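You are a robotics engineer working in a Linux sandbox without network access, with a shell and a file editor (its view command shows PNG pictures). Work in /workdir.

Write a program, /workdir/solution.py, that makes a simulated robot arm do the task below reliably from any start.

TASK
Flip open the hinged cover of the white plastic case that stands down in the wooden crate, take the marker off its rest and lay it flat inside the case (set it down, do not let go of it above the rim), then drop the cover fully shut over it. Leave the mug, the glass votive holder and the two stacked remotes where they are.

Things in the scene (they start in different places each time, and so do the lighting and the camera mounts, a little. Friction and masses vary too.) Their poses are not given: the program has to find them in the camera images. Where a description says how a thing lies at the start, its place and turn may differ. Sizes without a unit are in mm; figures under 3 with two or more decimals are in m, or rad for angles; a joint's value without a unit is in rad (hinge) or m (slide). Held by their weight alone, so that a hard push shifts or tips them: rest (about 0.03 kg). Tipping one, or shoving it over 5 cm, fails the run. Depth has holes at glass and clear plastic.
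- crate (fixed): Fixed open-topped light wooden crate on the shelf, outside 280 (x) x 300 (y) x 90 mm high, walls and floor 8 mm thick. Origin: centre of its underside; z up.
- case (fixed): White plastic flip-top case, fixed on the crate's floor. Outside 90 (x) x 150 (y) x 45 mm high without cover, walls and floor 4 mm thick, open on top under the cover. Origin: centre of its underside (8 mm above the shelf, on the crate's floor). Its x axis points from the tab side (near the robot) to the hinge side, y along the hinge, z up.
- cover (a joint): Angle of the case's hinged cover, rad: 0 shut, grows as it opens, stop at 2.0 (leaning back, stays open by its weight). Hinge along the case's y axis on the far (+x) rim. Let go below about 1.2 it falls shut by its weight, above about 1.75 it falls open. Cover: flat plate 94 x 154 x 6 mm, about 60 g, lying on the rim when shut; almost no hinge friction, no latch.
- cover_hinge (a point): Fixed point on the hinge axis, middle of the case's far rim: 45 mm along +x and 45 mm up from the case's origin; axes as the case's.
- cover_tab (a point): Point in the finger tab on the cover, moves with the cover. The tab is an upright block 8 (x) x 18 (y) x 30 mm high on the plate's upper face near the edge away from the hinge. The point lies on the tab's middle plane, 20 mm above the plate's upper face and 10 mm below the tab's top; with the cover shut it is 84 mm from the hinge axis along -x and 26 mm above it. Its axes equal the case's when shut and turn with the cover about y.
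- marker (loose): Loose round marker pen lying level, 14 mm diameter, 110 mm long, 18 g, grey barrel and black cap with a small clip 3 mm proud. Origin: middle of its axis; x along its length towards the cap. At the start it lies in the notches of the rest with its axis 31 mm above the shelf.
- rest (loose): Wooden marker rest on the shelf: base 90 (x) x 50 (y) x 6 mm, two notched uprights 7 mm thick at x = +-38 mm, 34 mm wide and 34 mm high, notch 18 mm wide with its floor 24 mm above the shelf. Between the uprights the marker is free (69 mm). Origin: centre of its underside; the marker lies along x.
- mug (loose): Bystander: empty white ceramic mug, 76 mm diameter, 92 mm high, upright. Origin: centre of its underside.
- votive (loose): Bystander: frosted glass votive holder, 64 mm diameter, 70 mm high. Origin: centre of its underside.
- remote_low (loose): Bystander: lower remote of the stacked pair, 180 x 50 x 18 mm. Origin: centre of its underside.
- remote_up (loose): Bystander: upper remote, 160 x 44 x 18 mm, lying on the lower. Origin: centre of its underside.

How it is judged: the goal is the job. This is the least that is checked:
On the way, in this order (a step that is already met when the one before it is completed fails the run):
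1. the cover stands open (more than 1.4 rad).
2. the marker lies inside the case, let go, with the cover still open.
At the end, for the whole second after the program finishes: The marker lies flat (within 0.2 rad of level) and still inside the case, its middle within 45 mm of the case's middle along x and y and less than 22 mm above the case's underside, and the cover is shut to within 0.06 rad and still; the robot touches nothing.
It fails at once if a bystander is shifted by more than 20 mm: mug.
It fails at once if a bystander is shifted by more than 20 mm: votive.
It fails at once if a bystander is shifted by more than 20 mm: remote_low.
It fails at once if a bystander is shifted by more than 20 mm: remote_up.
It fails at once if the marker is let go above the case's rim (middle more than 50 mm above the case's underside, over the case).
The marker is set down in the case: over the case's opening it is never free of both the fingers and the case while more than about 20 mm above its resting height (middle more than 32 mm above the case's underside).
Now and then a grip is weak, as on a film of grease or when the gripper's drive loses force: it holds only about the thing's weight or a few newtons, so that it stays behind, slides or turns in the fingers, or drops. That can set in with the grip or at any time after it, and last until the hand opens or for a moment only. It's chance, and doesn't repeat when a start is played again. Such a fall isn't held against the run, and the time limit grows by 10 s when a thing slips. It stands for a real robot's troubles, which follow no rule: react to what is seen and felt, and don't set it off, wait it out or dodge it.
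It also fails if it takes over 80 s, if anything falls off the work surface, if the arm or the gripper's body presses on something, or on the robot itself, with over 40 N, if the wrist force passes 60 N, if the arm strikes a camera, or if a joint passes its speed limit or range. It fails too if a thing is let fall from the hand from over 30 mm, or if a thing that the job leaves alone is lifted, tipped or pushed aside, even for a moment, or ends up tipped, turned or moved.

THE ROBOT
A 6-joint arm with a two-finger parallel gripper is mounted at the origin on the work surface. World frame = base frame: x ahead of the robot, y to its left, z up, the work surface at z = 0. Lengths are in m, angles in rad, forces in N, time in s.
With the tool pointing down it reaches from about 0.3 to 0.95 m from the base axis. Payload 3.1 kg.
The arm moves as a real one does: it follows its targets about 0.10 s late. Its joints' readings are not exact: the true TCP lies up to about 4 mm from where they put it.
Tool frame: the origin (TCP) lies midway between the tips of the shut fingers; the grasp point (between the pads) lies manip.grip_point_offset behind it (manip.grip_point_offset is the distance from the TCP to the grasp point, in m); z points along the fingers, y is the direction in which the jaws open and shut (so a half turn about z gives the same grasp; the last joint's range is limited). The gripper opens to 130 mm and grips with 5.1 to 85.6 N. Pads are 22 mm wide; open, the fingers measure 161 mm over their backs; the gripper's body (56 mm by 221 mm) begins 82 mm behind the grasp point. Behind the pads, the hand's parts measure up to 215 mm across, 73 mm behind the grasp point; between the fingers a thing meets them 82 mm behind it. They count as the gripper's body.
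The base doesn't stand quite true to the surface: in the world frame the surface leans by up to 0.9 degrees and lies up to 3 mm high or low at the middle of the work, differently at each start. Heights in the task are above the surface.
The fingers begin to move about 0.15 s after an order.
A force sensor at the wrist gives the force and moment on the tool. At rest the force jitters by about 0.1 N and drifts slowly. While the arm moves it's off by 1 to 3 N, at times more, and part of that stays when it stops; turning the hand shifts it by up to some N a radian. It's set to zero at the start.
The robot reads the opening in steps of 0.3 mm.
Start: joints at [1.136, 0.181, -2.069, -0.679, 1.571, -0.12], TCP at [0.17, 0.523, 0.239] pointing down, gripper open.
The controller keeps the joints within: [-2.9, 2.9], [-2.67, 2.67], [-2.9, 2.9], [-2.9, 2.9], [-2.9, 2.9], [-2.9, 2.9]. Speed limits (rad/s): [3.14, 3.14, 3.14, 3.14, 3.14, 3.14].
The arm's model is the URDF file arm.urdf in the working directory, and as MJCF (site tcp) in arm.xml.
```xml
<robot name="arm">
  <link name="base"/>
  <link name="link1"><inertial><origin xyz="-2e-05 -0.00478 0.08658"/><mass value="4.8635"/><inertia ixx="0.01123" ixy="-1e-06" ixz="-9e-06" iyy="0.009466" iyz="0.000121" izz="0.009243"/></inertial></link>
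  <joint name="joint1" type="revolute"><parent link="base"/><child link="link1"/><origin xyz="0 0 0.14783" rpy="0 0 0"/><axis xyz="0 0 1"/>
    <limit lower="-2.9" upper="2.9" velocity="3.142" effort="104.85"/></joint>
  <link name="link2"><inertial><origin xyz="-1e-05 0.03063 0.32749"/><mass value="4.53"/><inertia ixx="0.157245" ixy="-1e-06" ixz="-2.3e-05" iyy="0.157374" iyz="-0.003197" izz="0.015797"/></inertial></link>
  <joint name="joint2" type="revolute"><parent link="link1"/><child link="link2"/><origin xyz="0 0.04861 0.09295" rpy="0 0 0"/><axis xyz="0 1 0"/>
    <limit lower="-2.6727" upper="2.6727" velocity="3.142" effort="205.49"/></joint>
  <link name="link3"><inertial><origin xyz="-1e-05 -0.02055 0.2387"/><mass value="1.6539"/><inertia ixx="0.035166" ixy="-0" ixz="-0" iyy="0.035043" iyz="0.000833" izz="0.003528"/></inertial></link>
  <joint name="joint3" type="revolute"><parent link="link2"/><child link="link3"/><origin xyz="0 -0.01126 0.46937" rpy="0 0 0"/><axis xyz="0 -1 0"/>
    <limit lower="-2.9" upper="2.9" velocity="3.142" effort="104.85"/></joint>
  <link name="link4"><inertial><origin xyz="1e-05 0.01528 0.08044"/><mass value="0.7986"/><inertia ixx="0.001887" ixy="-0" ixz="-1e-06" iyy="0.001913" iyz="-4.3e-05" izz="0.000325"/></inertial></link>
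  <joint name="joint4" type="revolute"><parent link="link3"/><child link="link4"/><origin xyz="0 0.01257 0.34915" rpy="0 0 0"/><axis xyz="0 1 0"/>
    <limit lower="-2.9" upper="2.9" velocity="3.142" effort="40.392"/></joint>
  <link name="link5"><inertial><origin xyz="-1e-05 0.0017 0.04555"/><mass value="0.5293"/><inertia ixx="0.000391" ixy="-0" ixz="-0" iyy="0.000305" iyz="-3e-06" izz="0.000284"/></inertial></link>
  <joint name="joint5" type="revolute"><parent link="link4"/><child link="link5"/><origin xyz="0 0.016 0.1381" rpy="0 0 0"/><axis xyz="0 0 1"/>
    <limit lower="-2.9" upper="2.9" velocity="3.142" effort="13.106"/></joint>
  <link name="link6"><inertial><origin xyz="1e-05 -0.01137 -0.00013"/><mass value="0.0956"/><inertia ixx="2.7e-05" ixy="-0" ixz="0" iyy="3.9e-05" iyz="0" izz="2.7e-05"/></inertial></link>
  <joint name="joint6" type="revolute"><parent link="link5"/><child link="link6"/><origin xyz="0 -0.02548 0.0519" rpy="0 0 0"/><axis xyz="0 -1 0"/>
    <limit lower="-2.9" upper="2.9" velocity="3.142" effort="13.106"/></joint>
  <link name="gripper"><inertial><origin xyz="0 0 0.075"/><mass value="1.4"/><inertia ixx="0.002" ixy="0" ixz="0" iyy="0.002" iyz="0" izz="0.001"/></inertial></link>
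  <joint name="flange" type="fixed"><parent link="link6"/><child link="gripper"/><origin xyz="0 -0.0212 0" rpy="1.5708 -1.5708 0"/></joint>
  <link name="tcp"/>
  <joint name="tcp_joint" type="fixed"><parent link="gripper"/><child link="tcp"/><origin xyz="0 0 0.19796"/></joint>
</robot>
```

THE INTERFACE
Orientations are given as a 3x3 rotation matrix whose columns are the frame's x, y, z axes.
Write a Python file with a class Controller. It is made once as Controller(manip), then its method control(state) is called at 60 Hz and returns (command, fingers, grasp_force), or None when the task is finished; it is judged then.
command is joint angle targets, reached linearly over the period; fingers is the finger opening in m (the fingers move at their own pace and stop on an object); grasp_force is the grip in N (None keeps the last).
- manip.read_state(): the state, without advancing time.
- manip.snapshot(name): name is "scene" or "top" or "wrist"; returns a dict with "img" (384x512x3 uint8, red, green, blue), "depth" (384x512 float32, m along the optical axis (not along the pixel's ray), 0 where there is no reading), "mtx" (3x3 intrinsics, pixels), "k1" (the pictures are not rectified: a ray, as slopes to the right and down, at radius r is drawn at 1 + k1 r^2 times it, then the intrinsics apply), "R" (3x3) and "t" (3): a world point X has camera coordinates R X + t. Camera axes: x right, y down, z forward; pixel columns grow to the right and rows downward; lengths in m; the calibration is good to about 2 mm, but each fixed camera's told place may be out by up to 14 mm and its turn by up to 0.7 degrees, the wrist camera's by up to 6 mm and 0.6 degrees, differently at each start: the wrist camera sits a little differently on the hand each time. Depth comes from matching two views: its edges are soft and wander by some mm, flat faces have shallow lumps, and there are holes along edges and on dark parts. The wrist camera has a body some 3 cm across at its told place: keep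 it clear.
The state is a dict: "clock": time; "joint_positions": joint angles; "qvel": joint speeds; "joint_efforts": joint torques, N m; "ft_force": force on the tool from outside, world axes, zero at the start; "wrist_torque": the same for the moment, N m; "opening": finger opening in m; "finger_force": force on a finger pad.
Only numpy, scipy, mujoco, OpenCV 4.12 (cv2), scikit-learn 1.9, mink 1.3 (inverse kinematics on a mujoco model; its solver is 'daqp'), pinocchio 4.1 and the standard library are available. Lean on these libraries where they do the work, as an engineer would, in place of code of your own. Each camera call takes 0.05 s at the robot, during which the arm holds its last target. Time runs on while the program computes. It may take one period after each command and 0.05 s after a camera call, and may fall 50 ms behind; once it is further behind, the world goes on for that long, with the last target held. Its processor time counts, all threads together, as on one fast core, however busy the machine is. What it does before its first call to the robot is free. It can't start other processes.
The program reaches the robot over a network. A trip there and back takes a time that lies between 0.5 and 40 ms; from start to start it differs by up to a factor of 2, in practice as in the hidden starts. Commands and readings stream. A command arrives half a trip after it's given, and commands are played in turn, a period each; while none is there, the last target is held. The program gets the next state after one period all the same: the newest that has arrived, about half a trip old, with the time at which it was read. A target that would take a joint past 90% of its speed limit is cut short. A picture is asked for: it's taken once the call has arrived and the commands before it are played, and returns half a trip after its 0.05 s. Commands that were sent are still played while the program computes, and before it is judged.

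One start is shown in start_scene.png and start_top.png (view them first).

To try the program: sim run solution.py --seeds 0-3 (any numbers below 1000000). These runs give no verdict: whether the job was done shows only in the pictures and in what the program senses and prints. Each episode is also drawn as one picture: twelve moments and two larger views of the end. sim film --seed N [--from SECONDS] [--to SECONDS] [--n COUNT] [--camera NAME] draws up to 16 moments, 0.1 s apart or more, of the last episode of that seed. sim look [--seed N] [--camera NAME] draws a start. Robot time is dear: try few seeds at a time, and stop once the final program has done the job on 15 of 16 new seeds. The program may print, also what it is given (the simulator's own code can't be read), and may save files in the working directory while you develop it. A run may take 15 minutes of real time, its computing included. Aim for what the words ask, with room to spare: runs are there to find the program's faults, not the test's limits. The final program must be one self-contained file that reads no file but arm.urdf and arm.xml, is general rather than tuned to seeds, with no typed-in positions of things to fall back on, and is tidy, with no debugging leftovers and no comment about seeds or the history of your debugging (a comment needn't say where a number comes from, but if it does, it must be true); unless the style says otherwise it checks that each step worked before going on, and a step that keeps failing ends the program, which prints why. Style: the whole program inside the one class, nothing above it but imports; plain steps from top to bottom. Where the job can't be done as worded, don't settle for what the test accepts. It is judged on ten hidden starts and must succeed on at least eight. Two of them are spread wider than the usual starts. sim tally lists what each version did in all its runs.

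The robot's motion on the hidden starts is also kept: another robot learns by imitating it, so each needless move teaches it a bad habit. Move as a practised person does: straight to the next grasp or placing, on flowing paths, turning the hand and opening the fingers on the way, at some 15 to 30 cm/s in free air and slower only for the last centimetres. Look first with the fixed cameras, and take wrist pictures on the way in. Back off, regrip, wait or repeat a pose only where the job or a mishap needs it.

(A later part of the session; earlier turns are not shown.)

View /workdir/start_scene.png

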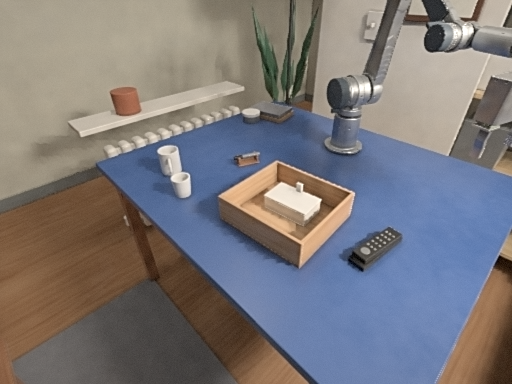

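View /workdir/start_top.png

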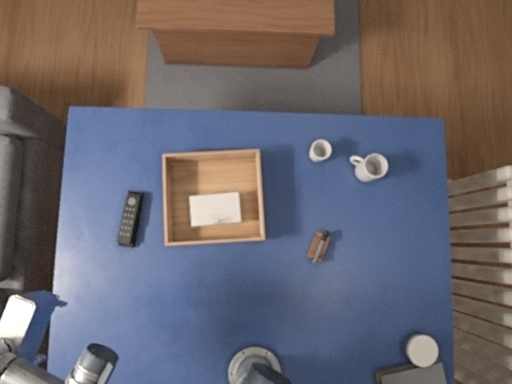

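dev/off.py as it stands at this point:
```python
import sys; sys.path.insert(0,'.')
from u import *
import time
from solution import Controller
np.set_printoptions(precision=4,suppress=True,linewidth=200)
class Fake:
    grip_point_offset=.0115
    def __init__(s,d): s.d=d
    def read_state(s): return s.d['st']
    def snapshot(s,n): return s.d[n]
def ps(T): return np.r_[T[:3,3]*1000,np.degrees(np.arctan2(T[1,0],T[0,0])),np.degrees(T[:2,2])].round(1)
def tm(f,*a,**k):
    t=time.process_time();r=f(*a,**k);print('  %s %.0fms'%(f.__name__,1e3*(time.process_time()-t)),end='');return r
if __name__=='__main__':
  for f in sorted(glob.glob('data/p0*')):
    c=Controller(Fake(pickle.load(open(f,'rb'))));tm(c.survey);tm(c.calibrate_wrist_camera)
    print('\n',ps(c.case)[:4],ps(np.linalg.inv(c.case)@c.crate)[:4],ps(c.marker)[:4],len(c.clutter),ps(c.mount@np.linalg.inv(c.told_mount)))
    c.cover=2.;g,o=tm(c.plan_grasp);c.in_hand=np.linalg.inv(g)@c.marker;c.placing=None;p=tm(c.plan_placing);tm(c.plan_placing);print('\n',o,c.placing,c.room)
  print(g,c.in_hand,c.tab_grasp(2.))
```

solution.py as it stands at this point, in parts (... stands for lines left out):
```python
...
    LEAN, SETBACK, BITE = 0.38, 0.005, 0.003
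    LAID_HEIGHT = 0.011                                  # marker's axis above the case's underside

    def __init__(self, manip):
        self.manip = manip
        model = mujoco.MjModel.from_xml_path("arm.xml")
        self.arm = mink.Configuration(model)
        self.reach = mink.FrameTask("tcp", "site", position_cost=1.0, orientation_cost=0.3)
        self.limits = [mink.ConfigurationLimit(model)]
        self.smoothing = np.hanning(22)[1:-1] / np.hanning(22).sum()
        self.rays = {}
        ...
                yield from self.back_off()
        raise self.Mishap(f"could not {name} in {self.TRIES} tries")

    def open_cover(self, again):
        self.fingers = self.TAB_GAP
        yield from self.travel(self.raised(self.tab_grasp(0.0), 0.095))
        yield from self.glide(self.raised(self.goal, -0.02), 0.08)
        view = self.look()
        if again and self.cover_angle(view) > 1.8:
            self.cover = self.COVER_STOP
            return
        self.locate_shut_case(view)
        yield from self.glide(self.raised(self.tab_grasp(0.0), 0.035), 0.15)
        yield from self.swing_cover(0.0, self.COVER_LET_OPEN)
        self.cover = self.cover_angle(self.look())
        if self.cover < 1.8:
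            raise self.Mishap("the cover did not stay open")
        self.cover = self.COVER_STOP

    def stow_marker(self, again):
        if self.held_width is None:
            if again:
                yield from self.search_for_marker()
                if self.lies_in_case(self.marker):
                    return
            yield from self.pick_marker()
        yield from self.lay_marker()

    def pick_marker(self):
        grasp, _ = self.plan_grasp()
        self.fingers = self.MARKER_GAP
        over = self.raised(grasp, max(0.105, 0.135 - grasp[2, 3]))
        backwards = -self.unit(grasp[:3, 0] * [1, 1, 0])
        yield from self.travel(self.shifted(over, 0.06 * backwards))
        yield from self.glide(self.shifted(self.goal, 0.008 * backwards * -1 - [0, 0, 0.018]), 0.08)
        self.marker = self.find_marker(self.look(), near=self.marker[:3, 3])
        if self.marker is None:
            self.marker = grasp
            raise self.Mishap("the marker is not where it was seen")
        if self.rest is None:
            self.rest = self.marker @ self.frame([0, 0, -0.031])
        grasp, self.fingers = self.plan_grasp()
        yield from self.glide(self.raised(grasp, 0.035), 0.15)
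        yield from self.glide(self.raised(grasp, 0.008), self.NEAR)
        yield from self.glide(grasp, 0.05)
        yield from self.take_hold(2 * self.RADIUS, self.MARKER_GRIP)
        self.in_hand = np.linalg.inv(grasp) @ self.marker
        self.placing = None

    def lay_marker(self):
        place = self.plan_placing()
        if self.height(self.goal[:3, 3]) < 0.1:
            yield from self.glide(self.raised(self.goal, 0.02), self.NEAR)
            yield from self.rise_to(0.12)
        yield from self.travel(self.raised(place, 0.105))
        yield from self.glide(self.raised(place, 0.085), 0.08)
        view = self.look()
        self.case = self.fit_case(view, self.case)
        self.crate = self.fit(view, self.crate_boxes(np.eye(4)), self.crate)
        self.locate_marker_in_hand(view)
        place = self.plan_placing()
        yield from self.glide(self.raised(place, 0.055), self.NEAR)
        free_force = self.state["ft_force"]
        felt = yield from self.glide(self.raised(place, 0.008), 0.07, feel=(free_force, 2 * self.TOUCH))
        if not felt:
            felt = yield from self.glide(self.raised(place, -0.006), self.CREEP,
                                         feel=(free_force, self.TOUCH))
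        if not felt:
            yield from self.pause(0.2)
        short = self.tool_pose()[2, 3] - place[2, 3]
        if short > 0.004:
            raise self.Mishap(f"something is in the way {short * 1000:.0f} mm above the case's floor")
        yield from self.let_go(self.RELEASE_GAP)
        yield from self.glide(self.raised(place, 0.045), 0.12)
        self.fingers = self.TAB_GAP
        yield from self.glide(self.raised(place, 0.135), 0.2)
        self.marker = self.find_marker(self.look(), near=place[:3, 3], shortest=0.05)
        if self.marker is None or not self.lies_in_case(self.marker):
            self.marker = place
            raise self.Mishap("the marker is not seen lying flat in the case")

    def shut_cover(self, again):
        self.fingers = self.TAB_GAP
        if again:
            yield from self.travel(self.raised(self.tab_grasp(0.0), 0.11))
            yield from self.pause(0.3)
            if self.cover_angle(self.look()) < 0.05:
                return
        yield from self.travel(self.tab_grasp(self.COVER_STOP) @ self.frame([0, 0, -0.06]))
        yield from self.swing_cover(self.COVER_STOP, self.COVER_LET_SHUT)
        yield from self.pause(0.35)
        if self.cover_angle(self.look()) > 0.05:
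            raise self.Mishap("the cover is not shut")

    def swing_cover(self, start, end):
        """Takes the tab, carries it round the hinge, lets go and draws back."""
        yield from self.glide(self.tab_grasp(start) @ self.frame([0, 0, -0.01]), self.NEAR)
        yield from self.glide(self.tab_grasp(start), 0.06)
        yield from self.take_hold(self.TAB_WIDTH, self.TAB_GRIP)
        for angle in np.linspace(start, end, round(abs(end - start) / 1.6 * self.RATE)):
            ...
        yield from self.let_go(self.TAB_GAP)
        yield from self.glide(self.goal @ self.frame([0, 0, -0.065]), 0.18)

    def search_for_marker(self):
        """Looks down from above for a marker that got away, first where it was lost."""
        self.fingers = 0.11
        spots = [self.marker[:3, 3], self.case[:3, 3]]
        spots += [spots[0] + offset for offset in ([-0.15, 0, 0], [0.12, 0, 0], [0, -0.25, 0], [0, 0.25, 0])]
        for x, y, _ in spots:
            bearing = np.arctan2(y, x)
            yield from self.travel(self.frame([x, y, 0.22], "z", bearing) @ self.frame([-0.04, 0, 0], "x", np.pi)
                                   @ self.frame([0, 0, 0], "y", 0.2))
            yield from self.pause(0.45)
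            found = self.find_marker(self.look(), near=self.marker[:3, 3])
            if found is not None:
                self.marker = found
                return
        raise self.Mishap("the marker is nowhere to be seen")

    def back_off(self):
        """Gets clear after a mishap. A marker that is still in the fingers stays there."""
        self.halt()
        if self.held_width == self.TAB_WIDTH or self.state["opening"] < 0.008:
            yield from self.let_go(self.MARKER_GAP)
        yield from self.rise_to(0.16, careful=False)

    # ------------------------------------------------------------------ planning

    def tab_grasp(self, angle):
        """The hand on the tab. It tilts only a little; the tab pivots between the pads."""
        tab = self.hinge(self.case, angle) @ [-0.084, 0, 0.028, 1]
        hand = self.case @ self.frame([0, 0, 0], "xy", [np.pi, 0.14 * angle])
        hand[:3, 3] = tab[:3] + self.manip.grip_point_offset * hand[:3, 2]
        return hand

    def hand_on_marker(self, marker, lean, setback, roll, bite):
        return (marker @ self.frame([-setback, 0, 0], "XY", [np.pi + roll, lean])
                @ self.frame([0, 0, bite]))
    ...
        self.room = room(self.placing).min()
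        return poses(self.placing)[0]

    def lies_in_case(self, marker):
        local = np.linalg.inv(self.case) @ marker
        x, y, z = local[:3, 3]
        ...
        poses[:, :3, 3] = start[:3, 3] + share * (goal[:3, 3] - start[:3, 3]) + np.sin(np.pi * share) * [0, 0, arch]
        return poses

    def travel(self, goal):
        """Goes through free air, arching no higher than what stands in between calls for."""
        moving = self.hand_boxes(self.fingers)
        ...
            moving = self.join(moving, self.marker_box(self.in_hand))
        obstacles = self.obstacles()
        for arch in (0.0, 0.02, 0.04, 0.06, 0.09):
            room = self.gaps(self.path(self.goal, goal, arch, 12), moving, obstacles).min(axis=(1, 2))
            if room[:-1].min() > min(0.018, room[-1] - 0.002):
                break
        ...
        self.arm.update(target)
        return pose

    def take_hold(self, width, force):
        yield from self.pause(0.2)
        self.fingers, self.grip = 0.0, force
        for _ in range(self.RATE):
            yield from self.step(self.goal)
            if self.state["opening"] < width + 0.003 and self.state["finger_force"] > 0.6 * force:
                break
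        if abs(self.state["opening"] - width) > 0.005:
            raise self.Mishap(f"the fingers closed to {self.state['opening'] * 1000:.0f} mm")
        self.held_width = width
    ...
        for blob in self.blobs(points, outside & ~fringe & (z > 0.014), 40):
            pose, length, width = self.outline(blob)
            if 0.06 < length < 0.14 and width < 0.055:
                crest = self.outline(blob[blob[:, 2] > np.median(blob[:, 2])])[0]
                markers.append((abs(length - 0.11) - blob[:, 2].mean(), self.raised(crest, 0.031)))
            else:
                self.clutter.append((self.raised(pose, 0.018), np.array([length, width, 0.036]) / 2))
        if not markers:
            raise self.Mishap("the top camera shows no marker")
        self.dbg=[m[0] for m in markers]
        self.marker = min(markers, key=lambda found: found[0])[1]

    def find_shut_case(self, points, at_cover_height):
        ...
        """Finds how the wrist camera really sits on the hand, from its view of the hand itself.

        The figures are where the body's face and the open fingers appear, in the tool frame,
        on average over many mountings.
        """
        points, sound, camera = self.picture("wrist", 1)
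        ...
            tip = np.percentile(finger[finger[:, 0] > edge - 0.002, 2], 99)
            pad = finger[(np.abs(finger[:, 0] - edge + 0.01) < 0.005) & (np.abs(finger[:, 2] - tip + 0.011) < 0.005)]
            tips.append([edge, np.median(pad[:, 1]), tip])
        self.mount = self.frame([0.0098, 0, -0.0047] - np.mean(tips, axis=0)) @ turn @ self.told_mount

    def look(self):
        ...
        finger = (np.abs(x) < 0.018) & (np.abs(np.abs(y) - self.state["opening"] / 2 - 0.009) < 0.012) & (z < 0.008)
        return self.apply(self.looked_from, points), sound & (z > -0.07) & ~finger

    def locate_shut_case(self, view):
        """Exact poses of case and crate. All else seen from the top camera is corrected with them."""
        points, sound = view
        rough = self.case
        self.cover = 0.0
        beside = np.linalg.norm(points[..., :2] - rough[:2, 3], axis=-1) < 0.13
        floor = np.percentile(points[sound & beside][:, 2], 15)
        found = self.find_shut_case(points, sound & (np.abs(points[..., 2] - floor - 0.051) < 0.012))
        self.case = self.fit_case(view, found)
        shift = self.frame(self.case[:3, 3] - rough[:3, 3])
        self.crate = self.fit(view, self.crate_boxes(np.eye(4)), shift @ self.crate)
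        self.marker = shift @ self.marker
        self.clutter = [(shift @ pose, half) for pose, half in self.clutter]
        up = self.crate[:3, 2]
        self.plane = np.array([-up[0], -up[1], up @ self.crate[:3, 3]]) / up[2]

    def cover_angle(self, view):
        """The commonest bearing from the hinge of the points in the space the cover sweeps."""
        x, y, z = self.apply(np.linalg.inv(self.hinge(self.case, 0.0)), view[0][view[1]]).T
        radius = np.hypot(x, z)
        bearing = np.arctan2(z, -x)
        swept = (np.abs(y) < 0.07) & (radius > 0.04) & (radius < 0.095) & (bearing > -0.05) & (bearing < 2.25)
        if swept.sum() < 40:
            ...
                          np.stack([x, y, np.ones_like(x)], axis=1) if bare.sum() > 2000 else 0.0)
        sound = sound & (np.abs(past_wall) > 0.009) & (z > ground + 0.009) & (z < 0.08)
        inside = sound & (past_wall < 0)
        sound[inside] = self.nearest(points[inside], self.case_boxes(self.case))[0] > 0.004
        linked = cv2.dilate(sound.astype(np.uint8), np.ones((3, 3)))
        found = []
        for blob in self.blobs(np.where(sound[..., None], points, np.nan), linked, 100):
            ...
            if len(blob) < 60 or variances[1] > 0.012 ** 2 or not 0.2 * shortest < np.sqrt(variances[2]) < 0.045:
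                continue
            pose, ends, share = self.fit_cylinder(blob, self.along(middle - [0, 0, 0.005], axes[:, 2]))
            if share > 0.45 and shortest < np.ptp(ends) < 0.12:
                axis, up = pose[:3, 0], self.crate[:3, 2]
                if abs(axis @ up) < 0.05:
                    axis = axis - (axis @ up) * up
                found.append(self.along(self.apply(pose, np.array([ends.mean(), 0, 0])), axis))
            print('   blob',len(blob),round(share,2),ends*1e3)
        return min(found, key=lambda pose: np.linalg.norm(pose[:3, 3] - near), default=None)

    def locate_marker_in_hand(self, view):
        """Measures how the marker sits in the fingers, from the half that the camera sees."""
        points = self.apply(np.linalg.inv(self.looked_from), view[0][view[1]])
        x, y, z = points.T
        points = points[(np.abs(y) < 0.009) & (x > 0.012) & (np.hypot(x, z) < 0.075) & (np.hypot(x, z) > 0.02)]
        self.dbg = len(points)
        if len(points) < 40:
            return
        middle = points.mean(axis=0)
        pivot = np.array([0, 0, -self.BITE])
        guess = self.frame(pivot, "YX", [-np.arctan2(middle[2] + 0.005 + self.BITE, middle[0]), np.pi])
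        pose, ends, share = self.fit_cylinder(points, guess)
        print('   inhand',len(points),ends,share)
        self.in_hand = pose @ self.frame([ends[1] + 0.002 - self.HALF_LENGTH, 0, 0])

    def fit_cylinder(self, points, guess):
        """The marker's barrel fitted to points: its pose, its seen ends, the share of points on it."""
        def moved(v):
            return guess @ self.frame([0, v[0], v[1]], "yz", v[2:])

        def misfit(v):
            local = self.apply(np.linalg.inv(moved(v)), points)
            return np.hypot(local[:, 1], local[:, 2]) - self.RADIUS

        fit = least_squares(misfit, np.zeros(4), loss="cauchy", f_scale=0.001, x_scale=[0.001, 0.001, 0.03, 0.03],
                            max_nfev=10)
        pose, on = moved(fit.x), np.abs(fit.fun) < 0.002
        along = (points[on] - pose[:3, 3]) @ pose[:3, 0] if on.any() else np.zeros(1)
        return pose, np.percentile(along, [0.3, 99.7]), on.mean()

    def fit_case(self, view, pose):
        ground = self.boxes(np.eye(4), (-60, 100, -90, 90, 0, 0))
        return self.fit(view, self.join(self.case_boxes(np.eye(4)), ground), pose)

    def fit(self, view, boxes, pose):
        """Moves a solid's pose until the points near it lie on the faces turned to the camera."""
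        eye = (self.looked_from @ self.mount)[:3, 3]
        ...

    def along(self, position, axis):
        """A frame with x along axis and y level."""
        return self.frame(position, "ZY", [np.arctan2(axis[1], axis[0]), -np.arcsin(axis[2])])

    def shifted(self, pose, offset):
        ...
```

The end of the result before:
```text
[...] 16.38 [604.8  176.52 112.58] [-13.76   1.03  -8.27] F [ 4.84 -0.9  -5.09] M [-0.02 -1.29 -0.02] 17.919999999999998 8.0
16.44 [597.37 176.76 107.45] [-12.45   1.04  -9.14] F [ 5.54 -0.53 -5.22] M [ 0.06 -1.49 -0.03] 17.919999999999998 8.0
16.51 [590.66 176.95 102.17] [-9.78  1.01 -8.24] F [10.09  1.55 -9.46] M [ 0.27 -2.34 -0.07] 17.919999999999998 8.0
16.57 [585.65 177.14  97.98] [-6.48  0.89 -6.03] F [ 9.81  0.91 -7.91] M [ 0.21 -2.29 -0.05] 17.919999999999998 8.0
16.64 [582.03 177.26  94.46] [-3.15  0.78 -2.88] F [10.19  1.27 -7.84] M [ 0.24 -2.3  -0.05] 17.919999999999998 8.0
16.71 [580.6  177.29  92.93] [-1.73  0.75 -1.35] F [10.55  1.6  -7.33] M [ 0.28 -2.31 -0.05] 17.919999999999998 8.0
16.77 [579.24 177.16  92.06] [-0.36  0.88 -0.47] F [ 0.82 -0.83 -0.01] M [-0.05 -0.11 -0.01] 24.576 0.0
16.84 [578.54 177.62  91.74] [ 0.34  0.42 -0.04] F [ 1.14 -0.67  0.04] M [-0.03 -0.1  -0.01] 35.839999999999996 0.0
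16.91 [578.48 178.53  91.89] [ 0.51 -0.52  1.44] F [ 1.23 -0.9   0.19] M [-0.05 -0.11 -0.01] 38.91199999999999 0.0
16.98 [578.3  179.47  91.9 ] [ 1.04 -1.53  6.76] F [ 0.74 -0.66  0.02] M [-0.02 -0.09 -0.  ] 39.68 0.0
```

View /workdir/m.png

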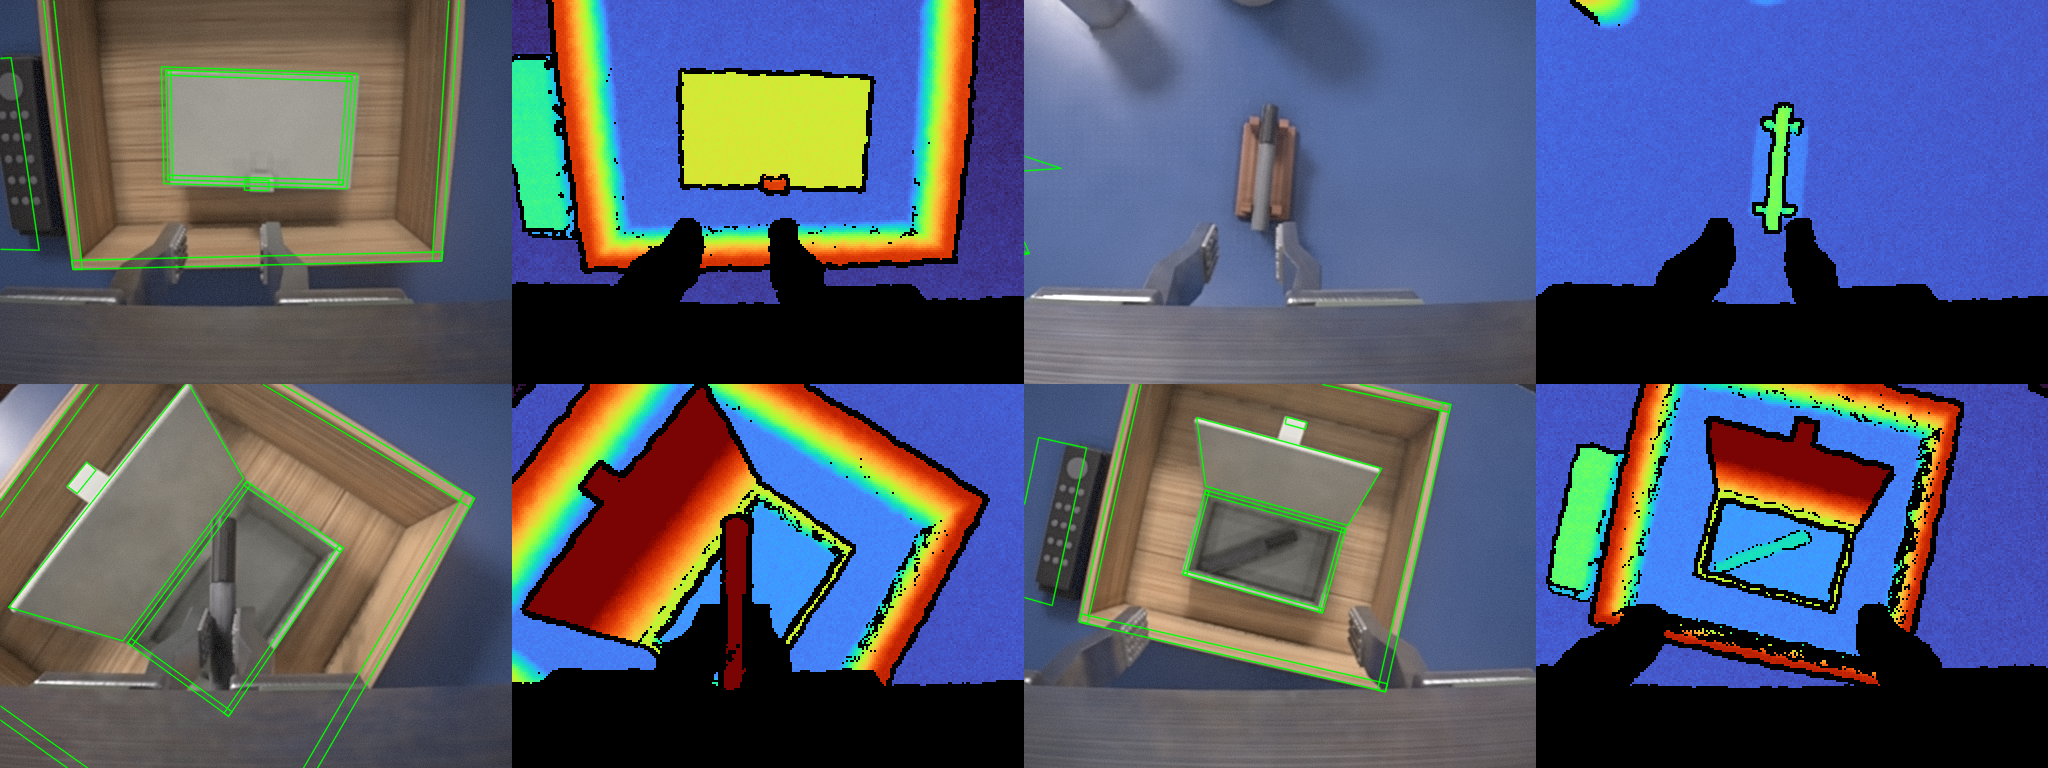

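```bash
cd /workdir; python - <<'E'
s=open('solution.py').read()
def rep(a,b,n=1):
    global s
    assert s.count(a)>=1,a
    s=s.replace(a,b)
def between(a,b,t):
    global s
    i=s.index(a);j=s.index(b,i);s=s[:i]+t+s[j:]
between("    RATE = 60","    def __init__",'''    RATE = 60
    TRIES = 5
    FAST, NEAR, CREEP, TURN = 0.28, 0.10, 0.016, 1.3     # m/s, m/s, m/s, rad/s
    BUMP, TOUCH = 25.0, 3.0                              # N
    ELBOW_FOLD = 2.8                                     # rad; keeps the wrist off the shoulder
    COVER_STOP, COVER_LET_OPEN, COVER_LET_SHUT = 2.0, 1.95, 0.25
    TAB_WIDTH, TAB_GAP, TAB_GRIP = 0.018, 0.040, 6.0
    RADIUS, HALF_LENGTH = 0.007, 0.055                   # of the marker
    MARKER_GAP, NARROW_GAP, RELEASE_GAP = 0.032, 0.021, 0.019
    MARKER_GRIP, PIVOT_GRIP = 15.0, 5.5
    # The pen grip: the hand's lean, how far behind the marker's middle it takes hold, and
    # how far the fingertips reach past the marker's axis.
    LEAN, SETBACK, BITE = 0.38, 0.003, 0.002
    LAID_HEIGHT = 0.011                                  # marker's axis above the case's underside

''')
rep("mink.ConfigurationLimit(model)]","mink.ConfigurationLimit(model, min_distance_from_limits=0.04)]")
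between("    def open_cover","    def shut_cover",'''    def open_cover(self, again):
        self.fingers = self.TAB_GAP
        yield from self.travel(self.raised(self.tab_grasp(0.0), 0.1))
        yield from self.glide(self.raised(self.goal, -0.022), 0.09)
        view = self.look()
        if not again or self.cover_angle(view) < 1.0:
            self.locate_shut_case(view)
            yield from self.glide(self.raised(self.tab_grasp(0.0), 0.035), 0.15)
            yield from self.swing_cover(0.0, self.COVER_LET_OPEN)
            view = self.look()
        if self.cover_angle(view) < 1.8:
            raise self.Mishap("the cover does not stand open")
        self.cover = self.COVER_STOP

    def stow_marker(self, again):
        if self.held_width is None:
            if again:
                yield from self.search_for_marker()
                if self.lies_in_case(self.marker):
                    return
            yield from self.pick_marker()
        yield from self.lay_marker()

    def pick_marker(self):
        # Look at it on the way in, and grasp it where it is seen.
        self.fingers = self.MARKER_GAP
        heading = self.along(self.marker[:3, 3], self.marker[:3, 0] * [1, 1, 0])
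        over = self.hand_on_marker(self.facing_away(heading), 0.15, 0.03, 0.0)
        yield from self.travel(self.raised(over, max(0.11, 0.14 - over[2, 3])))
        yield from self.glide(self.raised(self.goal, -0.022), 0.09)
        seen = self.find_marker(self.look(), near=self.marker[:3, 3])
        if seen is None:
            raise self.Mishap("the marker is not where it was seen")
        self.marker = seen
        if self.rest is None:
            self.rest = self.raised(seen, -0.031)
        grasp, self.fingers = self.plan_grasp()

        # Off its rest, the marker lies so low that the fingertips have to feel their way.
        if abs(self.height(seen[:3, 3]) - 0.031) < 0.006 and np.linalg.norm((seen - self.rest)[:2, 3]) < 0.03:
            yield from self.glide(self.raised(grasp, 0.035), 0.15)
            yield from self.glide(self.raised(grasp, 0.008), self.NEAR)
            yield from self.glide(grasp, 0.05)
        else:
            yield from self.glide(self.raised(grasp, max(0.05, 0.11 - grasp[2, 3])), self.NEAR)
            yield from self.feel_down(grasp, 0.0)
        yield from self.take_hold(2 * self.RADIUS, self.MARKER_GRIP)
        self.in_hand = np.linalg.inv(self.goal) @ self.marker
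        self.placing = None

    def lay_marker(self):
        # Carry it to the case.
        place = self.plan_placing()
        droop = self.low_end(place)[1]
        if self.height(self.goal[:3, 3]) < 0.1:
            yield from self.glide(self.raised(self.goal, 0.015), self.NEAR)
            yield from self.rise_to(0.115)
        yield from self.travel(self.raised(place, 0.11 + droop))
        yield from self.glide(self.raised(self.goal, -0.02), 0.09)

        # See the case, and the marker in the fingers, from where the hand will go down.
        view = self.look()
        if self.cover_angle(view) < 1.8:
            raise self.Mishap("the cover no longer stands open")
        self.locate_open_case(view)
        self.locate_marker_in_hand(view)
        place = self.plan_placing()

        # A marker that is not level meets the floor with one end, and pivots flat about it.
        toward, droop, slope = self.low_end(place)
        if slope > 0.08:
            self.grip = self.PIVOT_GRIP
            arm = droop / np.sin(slope)
            arc = [self.shifted(place, arm * ((1 - np.cos(angle)) * toward + [0, 0, np.sin(angle)]))
                   for angle in np.arange(slope, 0.45, -0.15)]
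            for pose in [self.raised(pose, 0.045) for pose in arc[:1]] + arc:
                yield from self.glide(pose, 0.05)
        else:
            yield from self.glide(self.raised(place, 0.055), self.NEAR)
        yield from self.feel_down(place, 0.004)
        short = self.goal[2, 3] - place[2, 3]
        if short > 0.006:
            raise self.Mishap(f"something is in the way {short * 1000:.0f} mm above the case's floor")

        # Let go, and check on the way out.
        yield from self.let_go(self.RELEASE_GAP)
        self.marker = place
        yield from self.glide(self.raised(place, 0.05), 0.13)
        self.fingers = self.TAB_GAP
        yield from self.glide(self.raised(place, 0.145), 0.2)
        seen = self.find_marker(self.look(), near=place[:3, 3], shortest=0.05)
        if seen is None or not self.lies_in_case(seen):
            raise self.Mishap("the marker is not seen lying flat in the case")

''')
between("    def search_for_marker","    def back_off",'''    def search_for_marker(self):
        """Looks down from above for a marker that got away, first where it was lost."""
        self.fingers = 0.11
        lost = self.marker[:3, 3]
        around = [lost + offset for offset in ([0.13, 0, 0], [0, -0.25, 0], [-0.13, 0, 0], [0, 0.25, 0])]
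        for x, y, _ in [lost, self.case[:3, 3], *around]:
            radius = np.clip(np.hypot(x, y) - 0.03, 0.36, 0.85)
            yield from self.travel(self.frame([0, 0, 0], "z", np.arctan2(y, x)) @ self.frame([radius, 0, 0.21], "x", np.pi))
            yield from self.pause(0.35)
            seen = self.find_marker(self.look(), near=lost)
            if seen is not None:
                self.marker = seen
                return
        raise self.Mishap("the marker is nowhere to be seen")

''')
between("    def back_off","    def tab_grasp",'''    def back_off(self):
        """Gets clear after a mishap. A marker that is still in the fingers stays there."""
        self.halt()
        if self.held_width == 2 * self.RADIUS:
            self.grip = self.MARKER_GRIP
        elif self.fingers == 0:
            yield from self.let_go(self.state["opening"] + 0.006)
        yield from self.rise_to(0.16, careful=False)

    # ------------------------------------------------------------------ planning

''')
between("    def hand_on_marker","    def lies_in_case",'''    def hand_on_marker(self, marker, lean, setback, roll, held_at=None):
        """The hand's pose with the point held_at, in the tool frame, on the marker's axis."""
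        held_at = np.array([0, 0, -self.BITE]) if held_at is None else held_at
        return marker @ self.frame([-setback, 0, 0], "XY", [np.pi + roll, lean]) @ self.frame(-held_at)

    def facing_away(self, marker):
        """The marker's frame with x towards the end that is further from the robot."""
        return self.along(marker[:3, 3], marker[:3, 0] * np.copysign(1, marker[:2, 0] @ marker[:2, 3]))

    def plan_grasp(self):
        """The pen grip, or else the likest grip that has room and is in reach; and its opening."""
        marker, obstacles = self.facing_away(self.marker), self.obstacles()
        self.marker = marker
        for lean in (self.LEAN, 0.28, 0.18, 0.08):
            grasp = self.hand_on_marker(marker, lean, self.SETBACK, 0.0)
            if self.gaps([grasp], self.hand_boxes(self.MARKER_GAP), obstacles).min() > 0.004 and self.in_reach(grasp):
                return grasp, self.MARKER_GAP
        options = np.array(list(product((self.LEAN, 0.0, -0.3), (self.SETBACK, 0.018, -0.012, 0.035, -0.03),
                                        (0.0, 0.15, -0.15, 0.35, -0.35))))
        grasps = np.array([self.hand_on_marker(marker, *option) for option in options])
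        hand = self.hand_boxes(self.NARROW_GAP)
        room = np.min([self.gaps(self.raised(grasps, lift), hand, obstacles).min(axis=(1, 2))
                       for lift in (0.0, 0.03, 0.06)], axis=0)
        oddness = np.abs(options - options[0]) @ [0.002, 0.06, 0.003]
        for best in np.argsort(oddness - np.minimum(room, 0.005)):
            if room[best] > 0 and self.in_reach(grasps[best]):
                return grasps[best], self.NARROW_GAP
        raise self.Mishap("the marker lies where the hand has no room")

    def in_reach(self, grasp):
        """Whether the arm can take up a grasp and lift from it without folding up."""
        arm = mink.Configuration(self.arm.model, self.arm.q)
        for pose in (self.raised(grasp, 0.07), grasp):
            self.solve(arm, pose, 7)
            if np.linalg.norm(self.reach.compute_error(arm)) > 0.001 or abs(arm.q[2]) > self.ELBOW_FOLD:
                return False
        return True

    def plan_placing(self):
        """The hand's pose, with the marker on the case's floor, that keeps furthest from everything."""
        axis, middle = self.in_hand[:3, 0], self.in_hand[:3, 3]
        setback = (middle - [0, 0, -self.BITE]) @ axis
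        held_at = middle - setback * axis
        lean = np.arctan2(-axis[2], axis[0])
        if abs(lean - self.LEAN) > 0.05:
            lean = self.LEAN
        hand = self.hand_boxes(self.RELEASE_GAP)
        obstacles = self.join(self.crate_boxes(self.crate, floor=False), self.case_boxes(self.case, floor=False))

        # v: the marker's x and y (mm) and yaw (0.01 rad), the hand's roll about it, the least gap (mm).
        def poses(v):
            marker = self.case @ self.frame([v[0] / 1000, v[1] / 1000, self.LAID_HEIGHT], "z", v[2] / 100)
            return self.hand_on_marker(marker, lean, setback, v[3] / 100, held_at), marker

        def room(v):
            tool, marker = poses(v)
            return 1000 * np.r_[self.gaps([tool], hand, obstacles).min(axis=1)[0],
                                1.25 * self.gaps([marker], self.marker_box(), obstacles)[0, 0]]

        diagonals = [np.array([0, -18, 96, 5, 0]), np.array([0, 18, -96, -5, 0])]
        best = -np.inf
        for start in diagonals if self.placing is None else [self.placing]:
            v = minimize(lambda v: -v[4], start, jac=lambda v: -np.eye(5)[4], method="SLSQP",
                         bounds=[(-20, 20), (-30, 30), (start[2] - 25, start[2] + 25), (-15, 15), (None, None)],
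                         constraints={"type": "ineq", "fun": lambda v: room(v) - v[4]},
                         options={"maxiter": 15, "ftol": 0.01, "eps": 0.01}).x
            if room(v).min() > best:
                best, self.placing = room(v).min(), v
            if best > 4.0:
                break
        return poses(self.placing)[0]

    def low_end(self, tool):
        """With the hand at tool: the level direction to the marker's lower end, its droop, its slope."""
        marker = tool @ self.in_hand
        down = marker[:3, 0] * -np.copysign(1, marker[:3, 0] @ self.case[:3, 2])
        slope = np.arcsin(-down @ self.case[:3, 2])
        arm = self.HALF_LENGTH + (marker[:3, 3] - tool[:3, 3]) @ down
        return self.unit(down * [1, 1, 0]), arm * np.sin(slope), slope

''')
between("    def step(","    def travel",'''    def solve(self, arm, pose, rounds):
        self.reach.set_target(mink.SE3.from_matrix(pose))
        for _ in range(rounds):
            arm.integrate_inplace(mink.solve_ik(arm, [self.reach], 1.0, "daqp", damping=1e-5, limits=self.limits), 1.0)
        return arm.q

    def step(self, pose, careful=True):
        """One period. Targets pass through a moving average, so that moves flow into each other."""
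        self.goal = pose
        self.targets.append(self.solve(self.arm, pose, 2))
        yield self.smoothing @ np.array(self.targets), self.fingers, self.grip
        if not careful:
            return
        if np.linalg.norm(self.state["ft_force"]) > self.BUMP:
            raise self.Mishap("the hand bumped into something")
        if self.held_width and self.state["opening"] < 0.5 * self.held_width:
            if self.held_width != self.TAB_WIDTH:
                self.marker = self.tool_pose()
            self.held_width = None
            raise self.Mishap("it slipped out of the fingers")

    def glide(self, goal, speed, arch=0.0, careful=True):
        for pose in self.timed_path(goal, speed, arch):
            yield from self.step(pose, careful)

    def feel_down(self, goal, beyond):
        """Goes down to goal and a little beyond, ever slower, until the force rises at a touch."""
        forces = deque([self.state["ft_force"]], maxlen=12)
        for lift, speed, touch in ((0.03, self.NEAR, 2 * self.TOUCH), (0.008, 0.05, 2 * self.TOUCH),
                                   (-beyond, self.CREEP, self.TOUCH), (-beyond, None, self.TOUCH)):
            target = self.raised(goal, lift)
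            if speed and self.goal[2, 3] < target[2, 3]:
                continue
            for pose in self.timed_path(target, speed) if speed else [target] * 18:
                yield from self.step(pose)
                if np.linalg.norm(self.state["ft_force"] - forces[0]) > touch:
                    self.halt(ease=0.0007)
                    return
                forces.append(self.state["ft_force"])

    def timed_path(self, goal, speed, arch=0.0):
        length = np.hypot(np.linalg.norm((goal - self.goal)[:3, 3]), 2 * arch)
        turn = Rotation.from_matrix(self.goal[:3, :3].T @ goal[:3, :3]).magnitude()
        return self.path(goal, arch, max(1, round(self.RATE * max(length / speed, turn / self.TURN))))

    def path(self, goal, arch, count):
        """Poses from the last target to goal, sweeping round the base rather than cutting towards it."""
        share = np.linspace(0, 1, count + 1)[1:, None]
        start, end = ([np.hypot(x, y), np.arctan2(y, x), z] for x, y, z in (self.goal[:3, 3], goal[:3, 3]))
        radius, bearing, z = (start + share * np.subtract(end, start) + np.sin(np.pi * share) * [0, 0, arch]).T
        turn = Rotation.from_matrix(self.goal[:3, :3].T @ goal[:3, :3]).as_rotvec()
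        poses = np.tile(np.eye(4), (count, 1, 1))
        poses[:, :3, :3] = self.goal[:3, :3] @ Rotation.from_rotvec(share * turn).as_matrix()
        poses[:, :3, 3] = np.c_[radius * np.cos(bearing), radius * np.sin(bearing), z]
        return poses

''')
rep("self.path(self.goal, goal, arch, 12)","self.path(goal, arch, 12)")
between("    def halt","    def take_hold",'''    def halt(self, ease=0.0):
        """Drops the rest of the move and holds the arm where it is, or ease higher."""
        self.goal = self.raised(self.tool_pose(), ease)
        self.arm.update(self.state["joint_positions"])
        self.targets = deque([self.solve(self.arm, self.goal, 2)] * len(self.smoothing), maxlen=len(self.smoothing))

    def tool_pose(self):
        arm = mink.Configuration(self.arm.model, self.state["joint_positions"])
        return arm.get_transform_frame_to_world("tcp", "site").as_matrix()

''')
between("        for _ in range(self.RATE):","        if abs(self.state[\"opening\"] - width)",'''        openings = deque(maxlen=4)
        for _ in range(self.RATE):
            yield from self.step(self.goal)
            openings.append(self.state["opening"])
            if openings[0] < width + 0.003 and np.ptp(openings) < 0.0005:
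                break
''')
rep("        self.dbg=[m[0] for m in markers]\n","")
rep("""                crest = self.outline(blob[blob[:, 2] > np.median(blob[:, 2])])[0]
                markers.append((abs(length - 0.11) - blob[:, 2].mean(), self.raised(crest, 0.031)))""","""                crest, _, width = self.outline(blob[blob[:, 2] > np.median(blob[:, 2])])
                markers.append((abs(length - 0.11) + width, self.raised(crest, 0.031)))""")
rep("""on average over many mountings.""","""on average over many mountings; the fingertips' figure is set by touching the case's floor.""")
rep("[0.0098, 0, -0.0047]","[0.0098, 0, -0.0067]")
between("    def locate_shut_case","    def cover_angle",'''    def locate_shut_case(self, view):
        """Exact poses of case and crate. All else seen from the top camera is corrected with them."""
        points, sound = view
        beside = np.linalg.norm(points[..., :2] - self.case[:2, 3], axis=-1) < 0.13
        floor = np.percentile(points[sound & beside][:, 2], 15)
        found = self.find_shut_case(points, sound & (np.abs(points[..., 2] - floor - 0.051) < 0.012))
        shift = self.frame(found[:3, 3] - self.case[:3, 3])
        self.crate = self.fit(view, self.crate_boxes(np.eye(4)), shift @ self.crate)
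        self.marker = shift @ self.marker
        self.clutter = [(shift @ pose, half) for pose, half in self.clutter]
        up = self.crate[:3, 2]
        self.plane = np.array([-up[0], -up[1], up @ self.crate[:3, 3]]) / up[2]
        tilt = self.frame([0, 0, 0], "xy", [-up[1], up[0]])
        self.case = self.frame(found[:3, 3] + 0.051 * ([0, 0, 1] - up)) @ tilt @ self.frame(-found[:3, 3]) @ found

    def locate_open_case(self, view):
        ground = self.boxes(np.eye(4), (-60, 100, -90, 90, 0, 0))
        self.case = self.fit(view, self.join(self.case_boxes(np.eye(4)), ground), self.case)
        self.crate = self.fit(view, self.crate_boxes(np.eye(4)), self.crate)

''')
between("    def fit_case","    def fit(self","")
rep("[0] > 0.004\n","[0] > 0.005\n")
rep("            print('   blob',len(blob),round(share,2),ends*1e3)\n","")
rep("            if share > 0.45 and shortest < np.ptp(ends) < 0.12:","            if share > 0.45 and shortest < np.ptp(ends) < 0.12 and variances[1] > 0.0018 ** 2:")
between("    def locate_marker_in_hand","    def fit_cylinder",'''    def locate_marker_in_hand(self, view):
        """Measures how the marker sits in the fingers, from the end that the camera sees."""
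        world = view[0][view[1]]
        held_at = np.array([0, 0, -self.BITE])
        points = self.apply(np.linalg.inv(self.looked_from), world)
        distance = np.linalg.norm(points - held_at, axis=1)
        close = (np.abs(points[:, 1]) < 0.008) & (distance < 0.105)
        close[close] = self.nearest(world[close], self.obstacles())[0] > 0.005
        points, distance = points[close], distance[close]
        if len(points) < 30:
            raise self.Mishap("the marker is not to be seen in the fingers")
        x, _, z = points[distance > np.percentile(distance, 90)].mean(axis=0) - held_at
        guesses = (self.in_hand, self.frame(held_at, "YX", [-np.arctan2(z + 0.005, x), np.pi]))
        for guess in guesses:
            pose, ends, share = self.fit_cylinder(points, guess)
            if share > 0.7:
                break
        else:
            raise self.Mishap("the marker is not to be made out in the fingers")
        if pose[:3, 0] @ [np.cos(self.LEAN), 0, -np.sin(self.LEAN)] < 0:
            pose, ends = pose @ self.frame([0, 0, 0], "z", np.pi), -ends[::-1]
        front_hangs = pose[2, 0] > 0.4
        middle = ends[0] - 0.002 + self.HALF_LENGTH if front_hangs else ends[1] + 0.002 - self.HALF_LENGTH
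        self.in_hand = pose @ self.frame([middle, 0, 0])

''')
rep("-np.arcsin(axis[2])])","-np.arctan2(axis[2], np.hypot(axis[0], axis[1]))])")
open('solution.py','w').write(s)
E
cat > dev/t3.py <<'E'
from off import *
fs=sorted(glob.glob('data/p0*'))
for f in fs:
    c=Controller(Fake(pickle.load(open(f,'rb'))));c.survey();c.cover=2.
    c.solve(c.arm,c.raised(c.hand_on_marker(c.facing_away(c.marker),.15,.03,0),.1),30)
    g,o=tm(c.plan_grasp);c.in_hand=np.linalg.inv(g)@c.marker;c.placing=None;p=tm(c.plan_placing);print(round(np.hypot(*c.marker[:2,3]),3),o,c.placing,c.low_end(p)[1:],c.solve(c.arm,g,10).round(2),c.solve(c.arm,p,20).round(2))
ob=c.obstacles()
for sb in(-.03,-.012,-.003,0,.003,.006,.018,.035):
    c.in_hand=np.linalg.inv(c.hand_on_marker(np.eye(4),.38,sb,0));c.placing=None;p=c.plan_placing();m=p@c.in_hand;e=m[:3,0]
    print(sb,c.placing,[[round(1e3*c.gaps([c.shifted(p,L*(sg*(1-np.cos(a))*e+[0,0,np.sin(a)]))],c.hand_boxes(.014),ob).min(),1) for a in(.3,.45,.6,.8,1,1.2,1.5)] for sg,L in((1,.055+sb),(-1,.055-sb))].__repr__().replace('np.float64',''))
E
OMP_NUM_THREADS=1 OPENBLAS_NUM_THREADS=1 python dev/t3.py
```

```text
  plan_grasp 6ms  plan_placing 52ms0.572 0.032 [ -0.     -18.6257  95.3751   4.7967   4.3327] (np.float64(2.9518366715175237e-18), np.float64(5.596764578129349e-17)) [-0.29  0.91 -2.43 -2.14  1.5   0.17] [ 0.03  0.85 -2.19 -1.67  1.9  -0.86]
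  plan_grasp 6ms  plan_placing 80ms0.566 0.032 [  0.      18.6257 -95.3751  -4.7966   4.3327] (np.float64(2.648051678364657e-18), np.float64(4.624758675065861e-17)) [-0.81  0.86 -2.44 -2.01  1.82 -0.7 ] [ 0.1   0.77 -2.18 -1.43  1.19  1.31]
  plan_grasp 5ms  plan_placing 69ms0.635 0.032 [  0.      18.6257 -95.3751  -4.7966   4.3327] (np.float64(3.779801175688578e-18), np.float64(6.601331998205312e-17)) [-0.84  0.79 -2.19 -1.58  1.91 -1.11] [ 0.28  0.74 -2.35 -1.55  1.19  1.36]
  plan_grasp 6ms  plan_placing 32ms0.485 0.032 [ -0.     -18.6257  95.3751   4.7967   4.3327] (np.float64(1.792926517945192e-18), np.float64(3.399438635493905e-17)) [-0.48  1.05 -2.69 -2.54  1.65 -0.21] [-0.04  0.87 -2.3  -1.86  1.85 -0.67]
  plan_grasp 9ms  plan_placing 97ms0.533 0.032 [ -0.     -18.0763  95.6453   1.1855   4.4709] (np.float64(3.950480087231375e-18), np.float64(7.490220320169408e-17)) [-0.77  0.92 -2.55 -2.23  1.76 -0.51] [ 0.11  0.86 -2.41 -1.91  1.88 -0.91]
  plan_grasp 6ms  plan_placing 71ms0.462 0.032 [ -0.      18.6257 -95.3751  -4.7966   4.3327] (np.float64(2.4694076966450955e-18), np.float64(4.682065799541024e-17)) [-0.94  1.07 -2.76 -2.59  1.78 -0.55] [ 0.43  0.69 -2.26 -1.31  1.2   1.65]
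  plan_grasp 6ms  plan_placing 67ms0.493 0.032 [ -0.      18.6257 -95.3751  -4.7966   4.3327] (np.float64(7.954302404285764e-18), np.float64(1.3891998161847072e-16)) [-0.5   1.03 -2.67 -2.5   1.61 -0.1 ] [ 0.32  0.82 -2.04 -1.37  1.2   1.22]
  plan_grasp 6ms  plan_placing 32ms0.643 0.032 [ -0.     -18.6257  95.3751   4.7967   4.3327] (np.float64(2.36056460232425e-19), np.float64(4.475696259943246e-18)) [-0.75  0.8  -2.16 -1.56  1.91 -1.11] [-0.31  0.8  -2.24 -1.6   1.93 -1.09]
  plan_grasp 6ms  plan_placing 33ms0.502 0.032 [  0.     -18.6257  95.3751   4.7967   4.3327] (np.float64(3.66129100451321e-19), np.float64(6.394356829742861e-18)) [-0.92  0.93 -2.63 -2.29  1.82 -0.68] [ 0.14  0.87 -2.45 -1.97  1.88 -0.8 ]
  plan_grasp 23ms  plan_placing 37ms0.438 0.032 [ -0.     -18.6257  95.3751   4.7967   4.3327] (np.float64(0.010389976408184273), np.float64(0.1997668513047678)) [-0.54  0.83 -2.74 -2.16  1.66 -0.51] [ 0.19  1.   -2.62 -2.37  1.79 -0.45]
  plan_grasp 6ms  plan_placing 73ms0.662 0.032 [  0.      18.6257 -95.3751  -4.7966   4.3327] (np.float64(2.9747524067804585e-19), np.float64(5.640213450703796e-18)) [-0.66  0.86 -2.16 -1.76  1.81 -0.64] [ 0.25  0.71 -2.45 -1.58  1.19  1.49]
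  plan_grasp 6ms  plan_placing 94ms0.495 0.032 [  0.      18.6257 -95.3751  -4.7966   4.3327] (np.float64(5.78118673464575e-18), np.float64(1.0096703822540275e-16)) [-0.53  0.93 -2.65 -2.28  1.84 -0.75] [ 0.21  0.81 -2.45 -1.81  1.21  1.1 ]
  plan_grasp 9ms  plan_placing 32ms0.451 0.032 [ -0.     -18.6257  95.3751   4.7967   4.3327] (np.float64(0.0052404822538579246), np.float64(0.09988459715364974)) [-0.91  0.99 -2.76 -2.45  1.55  0.06] [ 0.    0.78 -2.25 -1.55  1.94 -1.21]
-0.03 [ -0.      29.8667 -78.7362   0.8593  -3.4673] [[(-2.3), (-2.5), (-3.3), (-5.3), (-8.0), (-11.2), (-12.9)], [(2.7), (7.6), (19.4), (30.1), (31.4), (39.1), (34.8)]]
-0.012 [  0.      23.597  -87.986   -2.4665   0.6931] [[(2.4), (1.8), (0.2), (3.8), (3.7), (3.1), (-3.0)], [(9.1), (15.2), (20.7), (18.0), (17.2), (22.1), (26.7)]]
-0.003 [  0.      20.228  -92.9856   0.4415   3.1275] [[(5.0), (4.1), (7.0), (10.0), (12.7), (9.9), (3.1)], [(10.2), (13.1), (15.3), (13.0), (9.4), (14.0), (17.9)]]
0 [  0.     -19.2741  94.407    0.2662   3.8413] [[(5.7), (4.7), (8.0), (12.5), (15.1), (11.9), (4.9)], [(10.0), (11.9), (13.6), (11.5), (8.1), (11.3), (14.9)]]
0.003 [  0.     -18.6257  95.3751   4.7967   4.3327] [[(6.1), (5.1), (5.8), (11.2), (14.5), (13.5), (6.2)], [(9.2), (12.0), (12.3), (10.0), (6.6), (7.8), (11.3)]]
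0.006 [  0.     -17.8204  96.5797   7.513    4.9505] [[(6.7), (5.6), (5.1), (10.8), (14.3), (15.3), (7.8)], [(8.1), (11.4), (11.0), (8.7), (5.4), (6.6), (7.9)]]
0.018 [  3.8442 -13.8637 104.4133   8.8826   4.3231] [[(5.8), (4.1), (9.0), (15.9), (20.0), (20.4), (12.6)], [(7.0), (6.6), (8.0), (8.8), (6.0), (1.9), (-4.3)]]
0.035 [  7.2481   0.4133 108.7674  13.5378   2.5036] [[(3.8), (3.6), (11.9), (20.2), (25.3), (26.8), (18.5)], [(4.5), (4.3), (3.8), (4.3), (2.7), (3.1), (-1.1)]]
```

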